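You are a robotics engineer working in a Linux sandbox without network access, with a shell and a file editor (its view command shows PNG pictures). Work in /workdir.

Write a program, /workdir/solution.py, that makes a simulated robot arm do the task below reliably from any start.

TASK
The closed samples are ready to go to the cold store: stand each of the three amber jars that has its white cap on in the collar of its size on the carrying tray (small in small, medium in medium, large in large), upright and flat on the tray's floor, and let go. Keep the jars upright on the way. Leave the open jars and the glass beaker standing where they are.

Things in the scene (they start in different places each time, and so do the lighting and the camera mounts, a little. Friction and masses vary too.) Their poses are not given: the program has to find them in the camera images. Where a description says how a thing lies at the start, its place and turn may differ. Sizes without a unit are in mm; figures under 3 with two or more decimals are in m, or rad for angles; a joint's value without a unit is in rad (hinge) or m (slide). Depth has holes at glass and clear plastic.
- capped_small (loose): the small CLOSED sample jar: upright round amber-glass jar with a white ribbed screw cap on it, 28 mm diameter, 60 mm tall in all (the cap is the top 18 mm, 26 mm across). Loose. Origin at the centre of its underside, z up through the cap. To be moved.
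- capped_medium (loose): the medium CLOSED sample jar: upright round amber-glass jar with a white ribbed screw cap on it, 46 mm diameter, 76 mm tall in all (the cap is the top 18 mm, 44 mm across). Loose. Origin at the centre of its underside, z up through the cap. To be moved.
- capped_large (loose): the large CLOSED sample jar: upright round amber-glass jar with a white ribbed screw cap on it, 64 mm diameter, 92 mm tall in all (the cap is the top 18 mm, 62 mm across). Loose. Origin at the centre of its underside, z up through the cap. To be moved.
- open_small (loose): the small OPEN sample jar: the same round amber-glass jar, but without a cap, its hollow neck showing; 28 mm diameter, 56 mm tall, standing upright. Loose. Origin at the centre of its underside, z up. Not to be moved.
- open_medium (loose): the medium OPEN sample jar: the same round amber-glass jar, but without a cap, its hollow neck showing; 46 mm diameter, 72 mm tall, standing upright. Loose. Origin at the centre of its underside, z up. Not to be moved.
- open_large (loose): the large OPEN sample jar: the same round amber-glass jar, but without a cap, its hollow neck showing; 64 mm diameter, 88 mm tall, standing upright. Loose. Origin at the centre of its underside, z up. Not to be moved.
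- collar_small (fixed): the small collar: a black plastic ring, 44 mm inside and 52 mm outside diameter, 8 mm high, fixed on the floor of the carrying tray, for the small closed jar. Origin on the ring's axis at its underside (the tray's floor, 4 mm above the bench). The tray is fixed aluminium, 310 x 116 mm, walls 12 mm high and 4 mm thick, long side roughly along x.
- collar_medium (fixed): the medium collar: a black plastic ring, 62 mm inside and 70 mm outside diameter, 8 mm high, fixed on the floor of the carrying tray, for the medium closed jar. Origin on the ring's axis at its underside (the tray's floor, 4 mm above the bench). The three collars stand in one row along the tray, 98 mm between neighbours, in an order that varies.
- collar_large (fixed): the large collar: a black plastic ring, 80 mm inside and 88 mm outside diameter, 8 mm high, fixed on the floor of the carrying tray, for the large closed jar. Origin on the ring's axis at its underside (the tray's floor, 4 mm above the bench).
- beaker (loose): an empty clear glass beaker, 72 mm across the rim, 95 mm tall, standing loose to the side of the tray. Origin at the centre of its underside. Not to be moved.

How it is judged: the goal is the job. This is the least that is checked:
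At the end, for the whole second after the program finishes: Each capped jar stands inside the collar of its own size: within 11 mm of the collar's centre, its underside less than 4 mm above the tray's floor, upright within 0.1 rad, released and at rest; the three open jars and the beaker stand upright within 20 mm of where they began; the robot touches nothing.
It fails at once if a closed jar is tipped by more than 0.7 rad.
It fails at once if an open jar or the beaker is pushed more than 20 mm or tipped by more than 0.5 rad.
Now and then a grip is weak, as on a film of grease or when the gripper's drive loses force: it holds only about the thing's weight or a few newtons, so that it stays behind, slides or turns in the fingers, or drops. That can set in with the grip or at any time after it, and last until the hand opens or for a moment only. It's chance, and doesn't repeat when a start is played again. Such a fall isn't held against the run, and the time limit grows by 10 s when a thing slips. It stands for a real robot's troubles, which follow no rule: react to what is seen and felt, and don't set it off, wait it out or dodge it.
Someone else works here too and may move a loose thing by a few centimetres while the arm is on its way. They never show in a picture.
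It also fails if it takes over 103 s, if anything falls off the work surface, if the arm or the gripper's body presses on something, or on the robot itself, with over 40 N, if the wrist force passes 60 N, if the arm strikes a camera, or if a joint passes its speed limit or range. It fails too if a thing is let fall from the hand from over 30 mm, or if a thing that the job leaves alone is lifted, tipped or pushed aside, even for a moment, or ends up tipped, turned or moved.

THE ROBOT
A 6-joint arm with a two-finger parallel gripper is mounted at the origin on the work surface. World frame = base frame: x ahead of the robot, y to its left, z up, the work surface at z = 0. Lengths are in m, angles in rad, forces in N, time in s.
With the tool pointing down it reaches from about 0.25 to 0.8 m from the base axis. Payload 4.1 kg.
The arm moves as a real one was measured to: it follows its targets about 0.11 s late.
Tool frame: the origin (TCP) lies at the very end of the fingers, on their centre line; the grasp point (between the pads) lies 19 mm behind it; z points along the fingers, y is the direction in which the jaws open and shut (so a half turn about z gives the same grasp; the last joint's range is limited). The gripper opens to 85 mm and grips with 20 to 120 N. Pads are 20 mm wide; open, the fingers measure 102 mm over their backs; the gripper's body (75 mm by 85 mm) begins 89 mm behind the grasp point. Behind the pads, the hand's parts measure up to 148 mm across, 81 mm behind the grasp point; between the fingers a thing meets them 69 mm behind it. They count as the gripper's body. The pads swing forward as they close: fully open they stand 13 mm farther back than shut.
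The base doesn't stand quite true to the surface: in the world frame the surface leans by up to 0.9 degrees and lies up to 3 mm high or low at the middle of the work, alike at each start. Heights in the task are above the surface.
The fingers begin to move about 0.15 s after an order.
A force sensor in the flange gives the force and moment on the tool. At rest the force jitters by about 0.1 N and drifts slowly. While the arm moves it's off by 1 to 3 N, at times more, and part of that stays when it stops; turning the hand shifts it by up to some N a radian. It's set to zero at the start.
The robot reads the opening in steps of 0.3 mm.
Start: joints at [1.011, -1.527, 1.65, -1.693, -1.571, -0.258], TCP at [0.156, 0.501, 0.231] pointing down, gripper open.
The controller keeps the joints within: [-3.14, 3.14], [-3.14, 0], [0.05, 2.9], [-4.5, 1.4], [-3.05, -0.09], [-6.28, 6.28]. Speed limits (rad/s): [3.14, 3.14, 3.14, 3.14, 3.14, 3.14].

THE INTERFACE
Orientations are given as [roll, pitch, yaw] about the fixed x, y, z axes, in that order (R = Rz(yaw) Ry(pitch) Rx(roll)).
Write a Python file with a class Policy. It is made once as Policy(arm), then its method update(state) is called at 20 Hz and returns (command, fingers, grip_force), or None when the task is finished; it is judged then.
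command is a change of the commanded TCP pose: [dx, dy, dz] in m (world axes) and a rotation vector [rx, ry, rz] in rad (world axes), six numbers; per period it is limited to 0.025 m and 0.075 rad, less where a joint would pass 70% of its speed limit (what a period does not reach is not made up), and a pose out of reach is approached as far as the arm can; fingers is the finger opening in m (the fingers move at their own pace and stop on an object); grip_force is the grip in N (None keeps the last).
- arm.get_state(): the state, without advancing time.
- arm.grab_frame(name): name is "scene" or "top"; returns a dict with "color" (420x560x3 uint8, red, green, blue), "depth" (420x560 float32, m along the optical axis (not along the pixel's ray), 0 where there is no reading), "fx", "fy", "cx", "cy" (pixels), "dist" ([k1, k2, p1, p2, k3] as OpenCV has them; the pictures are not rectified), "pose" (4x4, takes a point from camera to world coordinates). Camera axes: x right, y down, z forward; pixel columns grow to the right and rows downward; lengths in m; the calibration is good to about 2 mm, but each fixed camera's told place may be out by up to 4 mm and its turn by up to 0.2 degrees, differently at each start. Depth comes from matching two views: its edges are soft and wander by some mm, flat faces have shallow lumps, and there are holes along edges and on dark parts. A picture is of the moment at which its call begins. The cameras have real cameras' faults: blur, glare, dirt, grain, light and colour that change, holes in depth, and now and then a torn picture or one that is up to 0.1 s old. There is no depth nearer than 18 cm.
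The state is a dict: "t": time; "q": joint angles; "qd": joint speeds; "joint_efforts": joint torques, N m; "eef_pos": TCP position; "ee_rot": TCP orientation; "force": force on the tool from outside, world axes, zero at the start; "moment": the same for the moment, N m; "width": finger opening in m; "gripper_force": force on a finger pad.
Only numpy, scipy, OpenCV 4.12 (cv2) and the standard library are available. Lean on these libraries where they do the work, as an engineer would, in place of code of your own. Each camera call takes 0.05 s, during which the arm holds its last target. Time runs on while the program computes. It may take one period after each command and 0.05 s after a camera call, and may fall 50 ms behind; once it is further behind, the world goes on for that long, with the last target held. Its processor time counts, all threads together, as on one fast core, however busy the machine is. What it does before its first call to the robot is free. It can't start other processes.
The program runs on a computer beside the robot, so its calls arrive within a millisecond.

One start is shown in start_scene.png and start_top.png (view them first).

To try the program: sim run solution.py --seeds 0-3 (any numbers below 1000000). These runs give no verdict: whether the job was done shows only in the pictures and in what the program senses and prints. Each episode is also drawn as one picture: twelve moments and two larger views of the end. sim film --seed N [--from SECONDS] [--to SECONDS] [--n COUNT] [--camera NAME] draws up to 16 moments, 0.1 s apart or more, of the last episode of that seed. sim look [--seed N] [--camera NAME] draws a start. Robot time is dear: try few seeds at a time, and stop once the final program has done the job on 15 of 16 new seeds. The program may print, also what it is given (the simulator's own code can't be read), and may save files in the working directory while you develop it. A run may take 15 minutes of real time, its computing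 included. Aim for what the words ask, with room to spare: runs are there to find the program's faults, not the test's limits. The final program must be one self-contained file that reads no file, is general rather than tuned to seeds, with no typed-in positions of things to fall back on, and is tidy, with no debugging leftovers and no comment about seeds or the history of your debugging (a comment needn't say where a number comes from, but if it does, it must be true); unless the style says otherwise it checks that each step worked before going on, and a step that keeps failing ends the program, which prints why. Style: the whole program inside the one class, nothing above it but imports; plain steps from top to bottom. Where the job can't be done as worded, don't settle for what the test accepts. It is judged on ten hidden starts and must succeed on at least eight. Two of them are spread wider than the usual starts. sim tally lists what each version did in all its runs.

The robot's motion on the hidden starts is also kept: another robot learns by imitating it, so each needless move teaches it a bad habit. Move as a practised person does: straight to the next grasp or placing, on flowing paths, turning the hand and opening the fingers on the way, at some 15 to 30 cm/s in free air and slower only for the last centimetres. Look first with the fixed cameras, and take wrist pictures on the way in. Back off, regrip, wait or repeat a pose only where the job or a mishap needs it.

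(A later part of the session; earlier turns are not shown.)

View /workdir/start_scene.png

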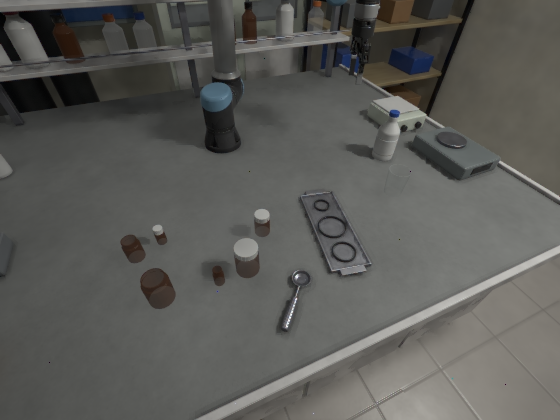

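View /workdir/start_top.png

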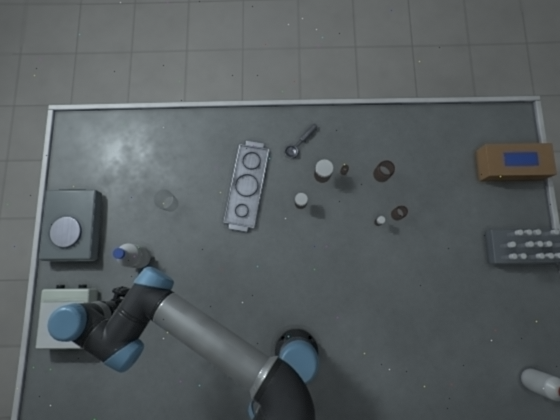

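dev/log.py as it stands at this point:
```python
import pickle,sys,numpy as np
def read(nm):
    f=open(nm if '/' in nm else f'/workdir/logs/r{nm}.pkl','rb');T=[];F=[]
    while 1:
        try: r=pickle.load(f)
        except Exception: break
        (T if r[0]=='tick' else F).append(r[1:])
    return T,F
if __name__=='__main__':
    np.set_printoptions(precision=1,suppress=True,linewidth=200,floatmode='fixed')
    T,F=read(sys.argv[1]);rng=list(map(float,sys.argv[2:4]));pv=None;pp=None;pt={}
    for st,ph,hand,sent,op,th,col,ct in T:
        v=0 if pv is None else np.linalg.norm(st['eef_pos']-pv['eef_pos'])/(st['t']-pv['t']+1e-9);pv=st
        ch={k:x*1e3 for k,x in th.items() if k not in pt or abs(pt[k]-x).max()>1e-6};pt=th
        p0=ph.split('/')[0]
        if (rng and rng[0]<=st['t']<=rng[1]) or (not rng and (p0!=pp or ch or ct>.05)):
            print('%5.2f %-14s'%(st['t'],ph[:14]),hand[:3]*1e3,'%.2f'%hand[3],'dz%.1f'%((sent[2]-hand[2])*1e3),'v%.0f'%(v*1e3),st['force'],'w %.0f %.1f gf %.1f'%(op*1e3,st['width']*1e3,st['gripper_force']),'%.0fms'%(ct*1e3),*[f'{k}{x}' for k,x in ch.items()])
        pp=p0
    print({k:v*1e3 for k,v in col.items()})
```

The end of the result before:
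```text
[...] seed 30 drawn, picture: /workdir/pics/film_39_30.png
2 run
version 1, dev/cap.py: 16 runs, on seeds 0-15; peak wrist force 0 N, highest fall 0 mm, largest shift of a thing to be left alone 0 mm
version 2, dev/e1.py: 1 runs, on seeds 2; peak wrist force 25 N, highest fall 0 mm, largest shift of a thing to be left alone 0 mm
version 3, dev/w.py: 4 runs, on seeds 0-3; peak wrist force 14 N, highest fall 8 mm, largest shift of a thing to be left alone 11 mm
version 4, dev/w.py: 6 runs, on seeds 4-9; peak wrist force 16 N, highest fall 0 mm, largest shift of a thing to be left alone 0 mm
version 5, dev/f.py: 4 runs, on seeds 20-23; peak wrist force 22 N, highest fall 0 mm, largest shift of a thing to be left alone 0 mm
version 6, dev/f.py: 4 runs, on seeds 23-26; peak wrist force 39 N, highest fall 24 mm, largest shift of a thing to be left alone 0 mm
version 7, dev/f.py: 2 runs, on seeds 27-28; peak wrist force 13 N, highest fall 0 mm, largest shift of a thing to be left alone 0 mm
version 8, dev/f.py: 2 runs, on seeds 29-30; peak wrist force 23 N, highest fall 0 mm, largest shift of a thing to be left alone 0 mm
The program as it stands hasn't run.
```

```bash
cd /workdir; python3 dev/log.py 17398_6773 10.7 13.2 | cut -c1-150; echo; python3 dev/log.py 17398_6768 15.3 19.5 | cut -c1-150; python3 dev/log.py 17398_6771 20.9 26 | cut -c1-150 | awk 'NR<16 || NR%4==0'; sim film --seed 26 --from 10.7 --to 13.7 --n 16
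```

View /workdir/pics/film_35_26.png

```text
10.74 carry/carry/ha [557.8 149.3  55.1] -0.50 dz-1.2 v229 [-0.8 -0.5 -1.4] w 14 25.4 gf 30.2 0ms
10.79 carry/carry/ha [562.4 159.6  54.7] -0.50 dz-1.4 v226 [-1.2 -0.2 -0.9] w 14 25.4 gf 30.2 0ms
10.84 carry/carry/ha [566.8 169.5  54.4] -0.50 dz-1.5 v217 [ 0.7  0.1 -1.1] w 14 25.4 gf 30.2 0ms
10.89 carry/carry/ha [570.9 178.8  53.9] -0.50 dz-1.7 v203 [-0.6  0.3 -1.0] w 14 25.4 gf 30.2 0ms
10.94 carry/carry/ha [574.6 187.2  53.4] -0.50 dz-1.8 v184 [-0.4  0.1 -0.6] w 14 25.4 gf 30.2 0ms
10.99 carry/carry/ha [577.9 194.7  52.8] -0.50 dz0.1 v165 [-0.4  0.7 -0.4] w 14 28.3 gf 0.0 2ms small[583.9 208.3  14.0  64.0]
11.04 carry/carry/ha [580.8 201.2  52.3] -0.50 dz1.6 v142 [ 1.2  0.8 -1.0] w 14 28.3 gf 0.0 0ms
11.09 carry/carry/ha [582.5 205.3  52.4] -0.50 dz4.2 v89 [ 0.8  0.2 -0.9] w 14 28.5 gf 0.0 0ms
11.14 carry/carry/ha [583.3 207.2  53.0] -0.50 dz8.3 v42 [-0.5  0.3 -1.5] w 14 28.5 gf 0.0 0ms
11.19 carry/carry/ha [583.5 207.9  54.4] -0.50 dz12.7 v32 [ 0.1  0.2 -1.2] w 14 28.5 gf 0.0 1ms
11.24 carry/carry/ha [583.6 208.2  57.2] -0.50 dz15.1 v56 [-0.2  0.1 -2.5] w 14 28.5 gf 0.0 0ms
11.29 carry/carry/ha [583.8 208.5  61.4] -0.50 dz14.1 v86 [-0.6 -0.8 -2.4] w 14 28.5 gf 0.0 0ms
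11.34 carry/carry/ha [584.4 209.4  66.4] -0.50 dz10.5 v102 [-0.9 -1.3 -1.2] w 14 28.5 gf 0.0 0ms
11.39 carry/carry/ha [585.4 211.3  71.0] -0.50 dz5.9 v101 [-0.7 -1.3 -0.8] w 14 28.5 gf 0.0 0ms
11.44 carry/carry/ha [586.8 214.2  74.3] -0.50 dz1.7 v92 [-1.1 -1.1 -0.8] w 14 28.5 gf 0.0 0ms
11.49 carry/carry/ha [588.4 217.7  76.0] -0.50 dz-1.8 v85 [-0.8 -0.8 -0.2] w 14 28.5 gf 0.0 0ms
11.54 carry/carry/ha [590.0 221.2  76.3] -0.50 dz-4.6 v78 [ 0.0 -0.2  0.6] w 14 28.5 gf 0.0 0ms
11.59 carry/carry/ha [591.3 224.2  75.6] -0.50 dz-6.5 v67 [-0.4  0.2  0.5] w 14 28.5 gf 0.0 0ms
11.64 carry/carry/ha [592.2 226.3  74.0] -0.50 dz-7.2 v56 [-0.5  0.2  0.6] w 14 28.5 gf 0.0 0ms
11.69 carry/carry/ha [592.6 227.6  71.8] -0.50 dz-7.1 v51 [0.0 0.1 0.3] w 14 28.5 gf 0.0 0ms
11.74 carry/carry/ha [592.8 228.1  69.4] -0.50 dz-6.6 v50 [ 0.2  0.5 -0.2] w 14 28.5 gf 0.0 1ms
11.79 carry/carry/ha [592.9 228.4  67.1] -0.50 dz-6.0 v46 [-0.0 -0.1 -0.6] w 14 28.5 gf 0.0 0ms
11.84 carry/carry/ha [592.9 228.5  64.9] -0.50 dz-5.4 v42 [-0.6  0.2 -0.3] w 14 28.5 gf 0.0 0ms
11.89 carry/carry/ha [593.0 228.5  63.0] -0.50 dz-5.0 v38 [-0.2 -0.1  0.2] w 14 28.5 gf 0.0 0ms
11.94 carry/carry/ha [593.0 228.5  61.3] -0.50 dz-4.8 v35 [-0.2 -0.1 -0.1] w 14 28.5 gf 0.0 0ms
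11.99 carry/carry/ha [593.0 228.5  59.7] -0.50 dz-4.7 v32 [-0.2 -0.6  0.1] w 14 28.5 gf 0.0 0ms
12.04 carry/carry/ha [593.0 228.5  58.2] -0.50 dz-4.7 v31 [-0.8  0.1 -0.7] w 14 28.5 gf 0.0 0ms
12.09 carry/carry/ha [593.0 228.5  56.7] -0.50 dz-4.6 v30 [ 0.2 -0.0 -0.4] w 14 28.5 gf 0.0 0ms
12.14 carry/carry/ha [593.0 228.5  55.2] -0.50 dz-4.6 v30 [-1.0  0.2 -0.6] w 14 28.5 gf 0.0 0ms
12.19 carry/carry/ha [593.0 228.5  53.7] -0.50 dz-4.6 v30 [ 0.7  0.8 -0.3] w 14 28.5 gf 0.0 0ms
12.24 carry/carry/ha [593.0 228.5  52.2] -0.50 dz-4.6 v30 [-0.4  0.2 -0.5] w 14 28.5 gf 0.0 0ms
12.29 carry/carry/ha [593.0 228.5  50.7] -0.50 dz-4.6 v30 [-0.3  0.3 -0.3] w 14 28.5 gf 0.0 1ms
12.34 carry/carry/ha [593.0 228.5  49.2] -0.50 dz-4.6 v30 [-0.1 -0.0 -0.1] w 14 28.5 gf 0.0 0ms
12.39 carry/carry/ha [593.0 228.5  47.7] -0.50 dz-4.6 v30 [-0.4  0.1 -0.6] w 14 28.5 gf 0.0 0ms
12.44 carry/carry/ha [593.0 228.5  46.2] -0.50 dz-4.6 v30 [-0.6  0.2  0.5] w 14 28.5 gf 0.0 0ms
12.49 carry/carry/ha [593.0 228.5  44.7] -0.50 dz-4.6 v30 [-0.6 -0.4 -0.4] w 14 28.5 gf 0.0 0ms
12.54 carry/carry/ha [593.0 228.5  43.2] -0.50 dz-4.6 v30 [ 0.1 -0.1  0.6] w 14 28.5 gf 0.0 0ms
12.59 carry/carry/ha [593.0 228.5  41.7] -0.50 dz-4.6 v30 [-0.3 -0.5  1.1] w 14 28.5 gf 0.0 0ms
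12.64 carry/carry/wa [593.1 228.5  40.3] -0.50 dz-0.2 v28 [-0.4 -0.1 10.0] w 14 28.5 gf 5.0 0ms small[593.0 228.5  14.0  64.0]
12.69 carry/carry/wa [593.8 228.6  39.8] -0.50 dz0.3 v17 [-1.4 -1.8 18.2] w 14 28.5 gf 9.0 0ms
12.74 carry/carry/wa [593.9 228.5  40.1] -0.50 dz0.0 v6 [-0.9 -0.9 10.2] w 14 28.5 gf 4.8 1ms
12.79 release        [593.7 228.5  40.4] -0.50 dz-0.3 v7 [-0.9 -0.9  6.4] w 54 28.5 gf 2.9 12ms
12.89 release        [593.5 228.5  40.5] -0.50 dz-0.4 v2 [-0.8 -1.4  4.6] w 54 28.5 gf 2.3 0ms
12.94 release        [593.5 228.5  40.6] -0.50 dz-0.5 v1 [-1.0 -1.2  4.3] w 54 28.5 gf 2.3 0ms
12.99 release        [593.5 228.5  40.6] -0.50 dz-0.5 v0 [-0.8 -1.3  4.4] w 54 28.5 gf 2.3 0ms
13.04 release        [593.5 228.5  40.6] -0.50 dz-0.5 v1 [-1.2 -2.7  4.6] w 54 34.4 gf 2.2 0ms
13.09 release        [593.3 228.5  40.4] -0.50 dz-0.3 v5 [-0.7 -1.3  0.5] w 54 41.9 gf 0.4 0ms
13.14 search/finish_ [593.2 228.5  40.2] -0.50 dz0.1 v5 [-0.2 -0.6  0.8] w 54 49.3 gf 0.1 30ms
{'small': array([593.0, 228.5]), 'medium': array([399.0, 204.0]), 'large': array([496.0, 216.0])}

15.32 carry/carry/ha [ 550.3 -258.4   31.0] -0.45 dz16.3 v91 [-4.1 -6.2 -0.6] w 14 25.2 gf 31.6 0ms
15.38 carry/carry/ha [ 550.5 -256.0   36.4] -0.45 dz13.3 v119 [-5.5 -7.1 -0.4] w 14 25.2 gf 31.6 0ms
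15.43 carry/carry/ha [ 550.9 -251.0   41.7] -0.45 dz9.4 v144 [-5.1 -7.0  0.7] w 14 25.2 gf 31.6 0ms
15.47 carry/carry/ha [ 551.3 -243.4   45.8] -0.45 dz6.2 v174 [-5.1 -7.2 -0.1] w 14 25.2 gf 31.6 0ms
15.53 carry/carry/ha [ 551.8 -233.7   48.6] -0.45 dz4.0 v201 [-4.3 -6.1  0.3] w 14 25.2 gf 31.6 0ms
15.57 carry/carry/ha [ 552.3 -223.0   50.4] -0.45 dz2.8 v218 [-5.1 -6.2  0.0] w 14 25.2 gf 31.6 1ms
15.62 carry/carry/ha [ 552.8 -211.8   51.6] -0.45 dz2.0 v226 [-5.6 -5.6 -0.1] w 14 25.2 gf 31.6 0ms
15.68 carry/carry/ha [ 553.3 -200.4   52.4] -0.45 dz-0.0 v229 [-5.9 -5.5 -0.6] w 14 28.3 gf 0.0 3ms small[ 554.1 -176.3   14.0   64.0]
15.72 carry/carry/ha [ 553.8 -189.3   53.0] -0.45 dz-0.9 v223 [-4.7 -3.9  0.5] w 14 28.3 gf 0.0 0ms
15.78 carry/carry/ha [ 554.1 -181.7   53.1] -0.45 dz-1.7 v151 [-4.1 -4.5 -0.0] w 14 28.3 gf 0.0 0ms
15.82 carry/carry/ha [ 554.2 -178.4   52.7] -0.45 dz-2.6 v68 [-5.3 -4.7 -0.1] w 14 28.3 gf 0.0 0ms
15.88 carry/carry/ha [ 554.2 -177.0   52.1] -0.45 dz-3.4 v29 [-4.4 -6.0 -0.1] w 14 28.3 gf 0.0 0ms
15.93 carry/carry/ha [ 554.2 -176.6   51.3] -0.45 dz-4.1 v19 [-5.0 -6.6  0.3] w 14 28.3 gf 0.0 1ms
15.97 carry/carry/wa [ 554.5 -176.6   50.5] -0.45 dz-0.2 v17 [-7.9 -3.7 28.7] w 14 22.9 gf 30.5 0ms small[ 554.1 -176.3   14.0   60.0]
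16.02 carry/carry/wa [ 555.3 -177.0   50.5] -0.45 dz-0.3 v17 [-7.8 -3.1 30.3] w 14 22.9 gf 31.1 0ms
16.07 carry/carry/wa [ 555.3 -177.0   50.8] -0.45 dz-0.5 v5 [-5.7 -4.4 14.2] w 14 22.9 gf 29.8 0ms
16.12 release        [ 555.1 -176.9   50.9] -0.45 dz-0.6 v5 [-4.0 -5.5  8.2] w 54 22.9 gf 29.3 10ms
16.23 release        [ 555.0 -176.8   50.9] -0.45 dz-0.6 v1 [-3.2 -6.0  6.1] w 54 22.9 gf 29.1 0ms
16.27 release        [ 555.0 -176.9   50.9] -0.45 dz-0.6 v0 [-2.9 -6.2  5.8] w 54 22.9 gf 29.1 0ms
16.32 release        [ 555.0 -176.8   50.9] -0.45 dz-0.6 v0 [-2.9 -6.4  6.1] w 54 22.9 gf 29.1 0ms
16.38 release        [ 554.7 -176.7   50.6] -0.45 dz-0.3 v9 [-3.9 -5.9 -0.5] w 54 28.8 gf 0.0 0ms
16.43 release        [ 554.5 -176.6   50.4] -0.45 dz-0.1 v6 [-3.7 -5.8  0.1] w 54 36.2 gf 0.0 0ms
16.48 release        [ 554.5 -176.6   50.3] -0.45 dz-0.0 v1 [-3.6 -5.8  0.2] w 54 43.7 gf 0.0 0ms
16.52 reach/reach    [ 554.5 -176.6   50.3] -0.45 dz-0.1 v0 [-3.9 -5.8  0.1] w 54 51.4 gf 0.0 30ms
16.62 reach/reach    [ 554.5 -176.6   50.3] -0.45 dz-1.0 v0 [-3.8 -5.8  0.2] w 54 54.0 gf 0.0 0ms
16.68 reach/reach    [ 554.5 -176.6   50.2] -0.45 dz-3.4 v1 [-3.7 -5.8  0.2] w 54 54.0 gf 0.0 0ms
16.73 reach/reach    [ 554.5 -176.6   49.8] -0.45 dz-6.9 v8 [-3.7 -5.7  0.3] w 54 54.0 gf 0.0 0ms
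16.77 reach/reach    [ 554.6 -176.6   48.7] -0.45 dz-10.3 v23 [-3.8 -6.1  1.3] w 54 54.0 gf 0.0 0ms
16.82 reach/reach    [ 554.6 -176.6   46.2] -0.45 dz-12.2 v48 [-4.2 -5.5  0.2] w 54 54.0 gf 0.0 0ms
16.88 reach/reach    [ 554.5 -176.6   42.8] -0.45 dz-12.7 v69 [-3.7 -6.1  0.5] w 54 54.0 gf 0.0 0ms
16.93 reach/reach    [ 554.4 -176.5   38.7] -0.45 dz-11.9 v82 [-4.3 -5.7  0.4] w 54 54.0 gf 0.0 0ms
16.98 reach/reach    [ 554.3 -176.5   34.6] -0.45 dz-10.3 v83 [-4.6 -5.5  0.4] w 54 54.0 gf 0.0 0ms
17.02 reach/reach    [ 554.2 -176.4   30.9] -0.45 dz-8.1 v74 [-4.2 -5.4 -0.3] w 54 54.0 gf 0.0 0ms
17.07 reach/reach    [ 554.1 -176.3   27.6] -0.45 dz-5.5 v66 [-4.2 -6.2  0.1] w 54 54.0 gf 0.0 0ms
17.12 grip           [ 554.1 -176.3   25.1] -0.45 dz-3.1 v49 [-4.3 -5.7  0.5] w 14 54.0 gf 0.0 0ms
17.18 grip           [ 554.0 -176.3   23.4] -0.45 dz-1.4 v34 [-4.8 -5.7 -0.3] w 14 54.0 gf 0.0 28ms
17.27 grip           [ 554.0 -176.3   22.2] -0.45 dz-0.2 v12 [-4.5 -5.5 -0.5] w 14 54.0 gf 0.0 0ms
17.32 grip           [ 554.1 -176.3   22.1] -0.45 dz-0.1 v3 [-4.3 -5.5 -0.4] w 14 48.1 gf 0.0 0ms
17.38 grip           [ 554.1 -176.3   22.0] -0.45 dz-0.0 v1 [-4.4 -5.6 -0.0] w 14 40.6 gf 0.0 0ms
17.43 grip           [ 554.1 -176.3   22.0] -0.45 dz0.0 v0 [-4.3 -5.6 -0.3] w 14 33.2 gf 0.0 0ms
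17.48 grip           [ 554.1 -176.4   22.0] -0.45 dz-0.0 v1 [-6.8 -4.5 14.5] w 14 26.0 gf 23.1 0ms
17.52 grip           [ 554.4 -176.5   22.3] -0.45 dz-0.3 v7 [-4.0 -4.7  2.6] w 14 25.2 gf 32.0 0ms
17.57 carry/carry/ha [ 554.4 -176.5   22.3] -0.45 dz-0.2 v0 [-4.2 -5.0  2.7] w 14 25.2 gf 32.0 1ms
17.62 carry/carry/ha [ 554.3 -176.5   22.3] -0.45 dz0.8 v0 [-4.2 -4.8  2.8] w 14 25.2 gf 32.0 0ms
17.68 carry/carry/ha [ 554.3 -176.4   22.3] -0.45 dz3.4 v1 [-4.1 -5.0  1.1] w 14 25.2 gf 31.8 0ms
17.73 carry/carry/ha [ 554.1 -176.3   22.5] -0.45 dz8.1 v6 [-5.0 -5.2 -0.9] w 14 25.4 gf 28.3 0ms
17.77 carry/carry/ha [ 554.0 -176.2   23.8] -0.45 dz-0.0 v24 [-4.5 -5.5 -1.1] w 14 27.5 gf 1.7 4ms small[ 554.1 -176.1   14.0   64.0]
17.82 carry/carry/ha [ 554.0 -176.2   26.2] -0.45 dz-2.8 v49 [-5.0 -5.1  2.0] w 14 27.5 gf 1.4 0ms
17.88 carry/carry/ha [ 554.5 -176.3   26.6] -0.45 dz-3.9 v13 [-5.0 -5.9 -0.1] w 14 27.5 gf 1.4 1ms
17.93 carry/carry/ha [ 554.3 -176.2   25.1] -0.45 dz-3.4 v32 [-4.1 -5.8 -0.6] w 14 27.5 gf 1.5 0ms
17.98 carry/carry/ha [ 554.1 -176.1   23.8] -0.45 dz-3.0 v26 [-4.9 -5.5  0.0] w 14 27.5 gf 1.1 0ms
18.02 carry/carry/ha [ 554.1 -176.1   22.8] -0.45 dz-2.4 v20 [-4.9 -5.8  0.3] w 14 27.5 gf 1.1 0ms
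18.07 release        [ 554.1 -176.1   21.9] -0.45 dz-1.5 v18 [-5.0 -6.3  0.6] w 54 27.5 gf 1.1 0ms small[ 554.1 -176.1   14.0   60.0]
18.12 release        [ 554.1 -176.1   21.1] -0.45 dz-0.8 v15 [-4.4 -5.6  0.2] w 54 27.5 gf 1.1 0ms
18.18 release        [ 554.1 -176.0   20.7] -0.45 dz-0.3 v9 [-4.2 -5.8  0.1] w 54 27.5 gf 1.1 0ms
18.23 release        [ 554.1 -176.1   20.4] -0.45 dz-0.1 v4 [-4.2 -6.1 -0.0] w 54 27.5 gf 1.1 0ms
18.27 release        [ 554.1 -176.0   20.3] -0.45 dz-0.0 v2 [-4.1 -5.4 -0.0] w 54 33.4 gf 0.0 1ms
18.32 release        [ 554.1 -176.0   20.3] -0.45 dz-0.0 v1 [-4.1 -5.7 -0.4] w 54 40.9 gf 0.0 0ms
18.38 reach/reach    [ 554.1 -176.0   20.3] -0.45 dz0.1 v0 [-4.3 -5.9 -0.2] w 54 48.6 gf 0.0 27ms
18.48 reach/reach    [ 554.1 -176.0   20.3] -0.45 dz0.4 v0 [-4.4 -5.6 -0.3] w 54 54.0 gf 0.0 0ms
18.52 reach/reach    [ 554.1 -176.0   20.3] -0.45 dz0.9 v1 [-4.4 -5.4 -0.3] w 54 54.0 gf 0.0 1ms
18.57 reach/reach    [ 554.1 -176.0   20.5] -0.45 dz1.3 v3 [-4.3 -5.3 -0.3] w 54 54.0 gf 0.0 0ms
18.62 reach/reach    [ 554.1 -176.0   20.8] -0.45 dz1.2 v6 [-4.1 -5.7 -0.4] w 54 54.0 gf 0.0 0ms
18.68 grip           [ 554.1 -176.0   21.2] -0.45 dz0.8 v8 [-4.0 -6.1 -0.5] w 14 54.0 gf 0.0 0ms
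18.73 grip           [ 554.1 -176.1   21.6] -0.45 dz0.4 v8 [-4.4 -5.6 -0.2] w 14 54.0 gf 0.0 30ms
18.82 grip           [ 554.2 -176.1   21.9] -0.45 dz0.1 v4 [-3.9 -6.0 -0.3] w 14 54.0 gf 0.0 0ms
18.88 grip           [ 554.1 -176.1   22.0] -0.45 dz0.0 v1 [-3.8 -5.7 -0.4] w 14 48.1 gf 0.0 0ms
18.93 grip           [ 554.1 -176.1   22.0] -0.45 dz-0.0 v0 [-3.9 -6.0 -0.1] w 14 40.6 gf 0.0 0ms
18.98 grip           [ 554.1 -176.1   22.0] -0.45 dz0.0 v0 [-4.0 -5.7 -0.4] w 14 33.2 gf 0.0 0ms
19.02 grip           [ 554.2 -176.1   22.0] -0.45 dz-0.0 v1 [-6.6 -4.5 14.2] w 14 26.0 gf 22.9 0ms
19.07 grip           [ 554.4 -176.2   22.3] -0.45 dz-0.3 v7 [-3.7 -6.0  2.7] w 14 25.2 gf 32.2 0ms
19.12 carry/carry/ha [ 554.4 -176.2   22.3] -0.45 dz-0.2 v0 [-3.7 -6.0  2.9] w 14 25.2 gf 32.2 0ms
19.18 carry/carry/ha [ 554.4 -176.2   22.3] -0.45 dz0.8 v0 [-3.7 -5.9  2.7] w 14 25.2 gf 32.2 0ms
19.23 carry/carry/ha [ 554.3 -176.2   22.3] -0.45 dz3.4 v1 [-3.4 -6.1  1.1] w 14 25.2 gf 32.1 0ms
19.27 carry/carry/ha [ 554.1 -176.0   22.5] -0.45 dz8.1 v7 [-3.9 -5.7 -0.9] w 14 25.2 gf 31.9 1ms
19.32 carry/carry/ha [ 554.0 -175.9   23.7] -0.45 dz13.3 v24 [-4.3 -5.7 -1.7] w 14 25.2 gf 31.9 0ms
19.38 carry/carry/ha [ 553.9 -175.8   26.5] -0.45 dz16.6 v56 [-4.1 -5.7 -2.6] w 14 25.2 gf 31.9 0ms
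19.43 carry/carry/ha [ 553.9 -175.0   31.0] -0.45 dz16.6 v91 [-5.0 -6.5 -1.2] w 14 25.2 gf 31.9 0ms
19.48 carry/carry/ha [ 554.1 -172.6   36.6] -0.45 dz13.6 v120 [-4.4 -7.2 -0.5] w 14 25.2 gf 31.9 0ms
{'small': array([574.0, 281.5]), 'medium': array([383.5, 327.0]), 'large': array([479.0, 304.5])}
20.92 carry/carry/ha [536.8   1.0  56.1] -0.32 dz-0.3 v229 [-0.8 -0.3  0.4] w 14 25.2 gf 32.0 0ms
20.97 carry/carry/ha [535.9  12.4  55.9] -0.32 dz-0.3 v230 [-0.6  0.2  0.4] w 14 25.2 gf 32.0 0ms
21.02 carry/carry/ha [535.0  23.9  55.8] -0.32 dz-0.4 v230 [-0.6  0.3  1.5] w 14 25.2 gf 32.0 0ms
21.07 carry/carry/ha [534.2  35.4  55.7] -0.32 dz-0.5 v230 [-0.3  0.8  0.6] w 14 25.2 gf 32.0 0ms
21.12 carry/carry/ha [533.3  46.8  55.6] -0.32 dz-0.6 v230 [-1.8  0.2 -0.0] w 14 25.2 gf 32.0 0ms
21.17 carry/carry/ha [532.5  58.3  55.4] -0.32 dz-0.7 v230 [-0.4  0.3  0.6] w 14 25.2 gf 32.0 0ms
21.22 carry/carry/ha [531.6  69.8  55.3] -0.32 dz-0.8 v230 [-0.7  0.8  0.2] w 14 25.2 gf 32.0 0ms
21.27 carry/carry/ha [530.8  81.2  55.0] -0.32 dz0.1 v230 [-0.8  0.8  0.9] w 14 28.0 gf 0.0 3ms small[528.8 105.3  14.0  64.0]
21.32 carry/carry/ha [529.9  92.3  54.8] -0.32 dz1.2 v223 [-0.7  2.5  0.0] w 14 28.0 gf 0.0 0ms
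21.37 carry/carry/ha [529.2  99.8  54.9] -0.32 dz3.5 v150 [-0.4  2.6  0.5] w 14 28.0 gf 0.0 0ms
21.42 carry/carry/ha [528.9 103.2  55.4] -0.32 dz6.6 v69 [ 0.1  1.6 -0.0] w 14 28.0 gf 0.0 1ms
21.47 carry/carry/ha [528.7 104.5  56.6] -0.32 dz9.1 v36 [-0.3  1.1 -0.6] w 14 28.0 gf 0.0 0ms
21.52 carry/carry/ha [528.6 105.0  58.8] -0.32 dz9.3 v46 [ 0.1  0.6 -0.1] w 14 28.0 gf 0.0 0ms
21.57 carry/carry/ha [528.4 105.2  61.8] -0.32 dz6.6 v61 [ 0.2  1.1 -0.1] w 14 22.1 gf 0.0 0ms
21.62 release        [527.8 105.2  64.9] -0.32 dz3.6 v61 [-0.0  1.6  0.1] w 54 15.2 gf 0.0 0ms small[525.0 105.3  14.0  60.0]
21.67 release        [526.8 105.2  66.9] -0.32 dz1.6 v46 [-0.5  0.4  0.7] w 54 14.1 gf 0.0 0ms
21.87 release        [525.1 105.3  68.5] -0.32 dz-0.0 v2 [-0.4  0.5  0.6] w 54 27.5 gf 0.0 0ms
22.12 reach/reach    [525.0 105.3  68.5] -0.32 dz1.0 v0 [-0.4  0.5  0.4] w 54 54.0 gf 0.0 0ms
22.32 reach/reach    [525.0 105.2  72.0] -0.33 dz7.2 v40 [-1.0  0.8 -0.6] w 54 54.0 gf 0.0 0ms
22.52 reach/reach    [526.2 104.1  79.7] -0.42 dz1.1 v24 [-0.4  1.7  0.7] w 54 54.0 gf 0.0 0ms
22.77 reach/reach    [528.0 102.5  76.3] -0.57 dz-17.9 v56 [-0.2  0.9  2.1] w 54 54.0 gf 0.0 0ms
22.97 reach/reach    [528.0 102.3  53.1] -0.59 dz-16.2 v121 [-0.8  0.4  0.6] w 54 54.0 gf 0.0 0ms
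23.17 reach/reach    [528.0 102.3  33.3] -0.59 dz-10.0 v86 [-0.3  0.3  0.6] w 54 54.0 gf 0.0 0ms
23.37 grip           [527.9 102.3  23.0] -0.59 dz-1.0 v27 [-0.6  1.3  1.1] w 14 54.0 gf 0.0 25ms
23.62 grip           [528.0 102.3  22.0] -0.59 dz-0.0 v0 [-0.3  1.0  2.2] w 14 33.2 gf 0.0 0ms
23.82 carry/carry/ha [528.3 102.3  22.3] -0.59 dz0.8 v0 [-0.3  1.2  4.7] w 14 25.2 gf 31.6 0ms
24.02 carry/carry/ha [527.7 102.3  26.6] -0.59 dz18.4 v57 [-0.6  1.1 -0.8] w 14 25.2 gf 31.3 0ms
24.22 carry/carry/ha [527.5 114.7  49.0] -0.59 dz6.9 v166 [-0.7 -0.8  1.2] w 14 25.2 gf 31.3 0ms
24.42 carry/carry/ha [525.3 149.1  55.6] -0.59 dz-1.4 v164 [-0.3  1.3  0.3] w 14 25.2 gf 31.3 0ms
24.62 carry/carry/ha [523.7 173.2  52.9] -0.59 dz-6.4 v98 [0.1 1.6 0.3] w 14 25.2 gf 31.3 0ms
24.82 carry/carry/ha [523.0 182.7  44.0] -0.59 dz-7.1 v55 [0.4 1.5 0.2] w 14 25.2 gf 31.3 0ms
25.02 carry/carry/ha [522.9 183.5  35.5] -0.59 dz-4.3 v36 [-0.1  0.8  1.0] w 14 25.2 gf 31.3 0ms
25.22 carry/carry/ha [522.9 183.5  30.2] -0.59 dz-2.6 v21 [0.4 0.8 0.4] w 14 25.2 gf 31.3 0ms
25.42 carry/carry/ha [523.0 183.5  27.0] -0.59 dz-1.9 v13 [-0.3  0.7  0.7] w 14 25.2 gf 31.3 0ms
25.62 release        [523.7 183.6  26.2] -0.59 dz-0.2 v2 [-0.4  0.3  7.3] w 54 25.2 gf 31.9 0ms
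25.82 withdraw/finis [523.3 183.5  26.0] -0.59 dz0.1 v1 [-0.0  0.5  0.8] w 54 46.3 gf 0.0 28ms
picture: /workdir/pics/part_1_26.png
```

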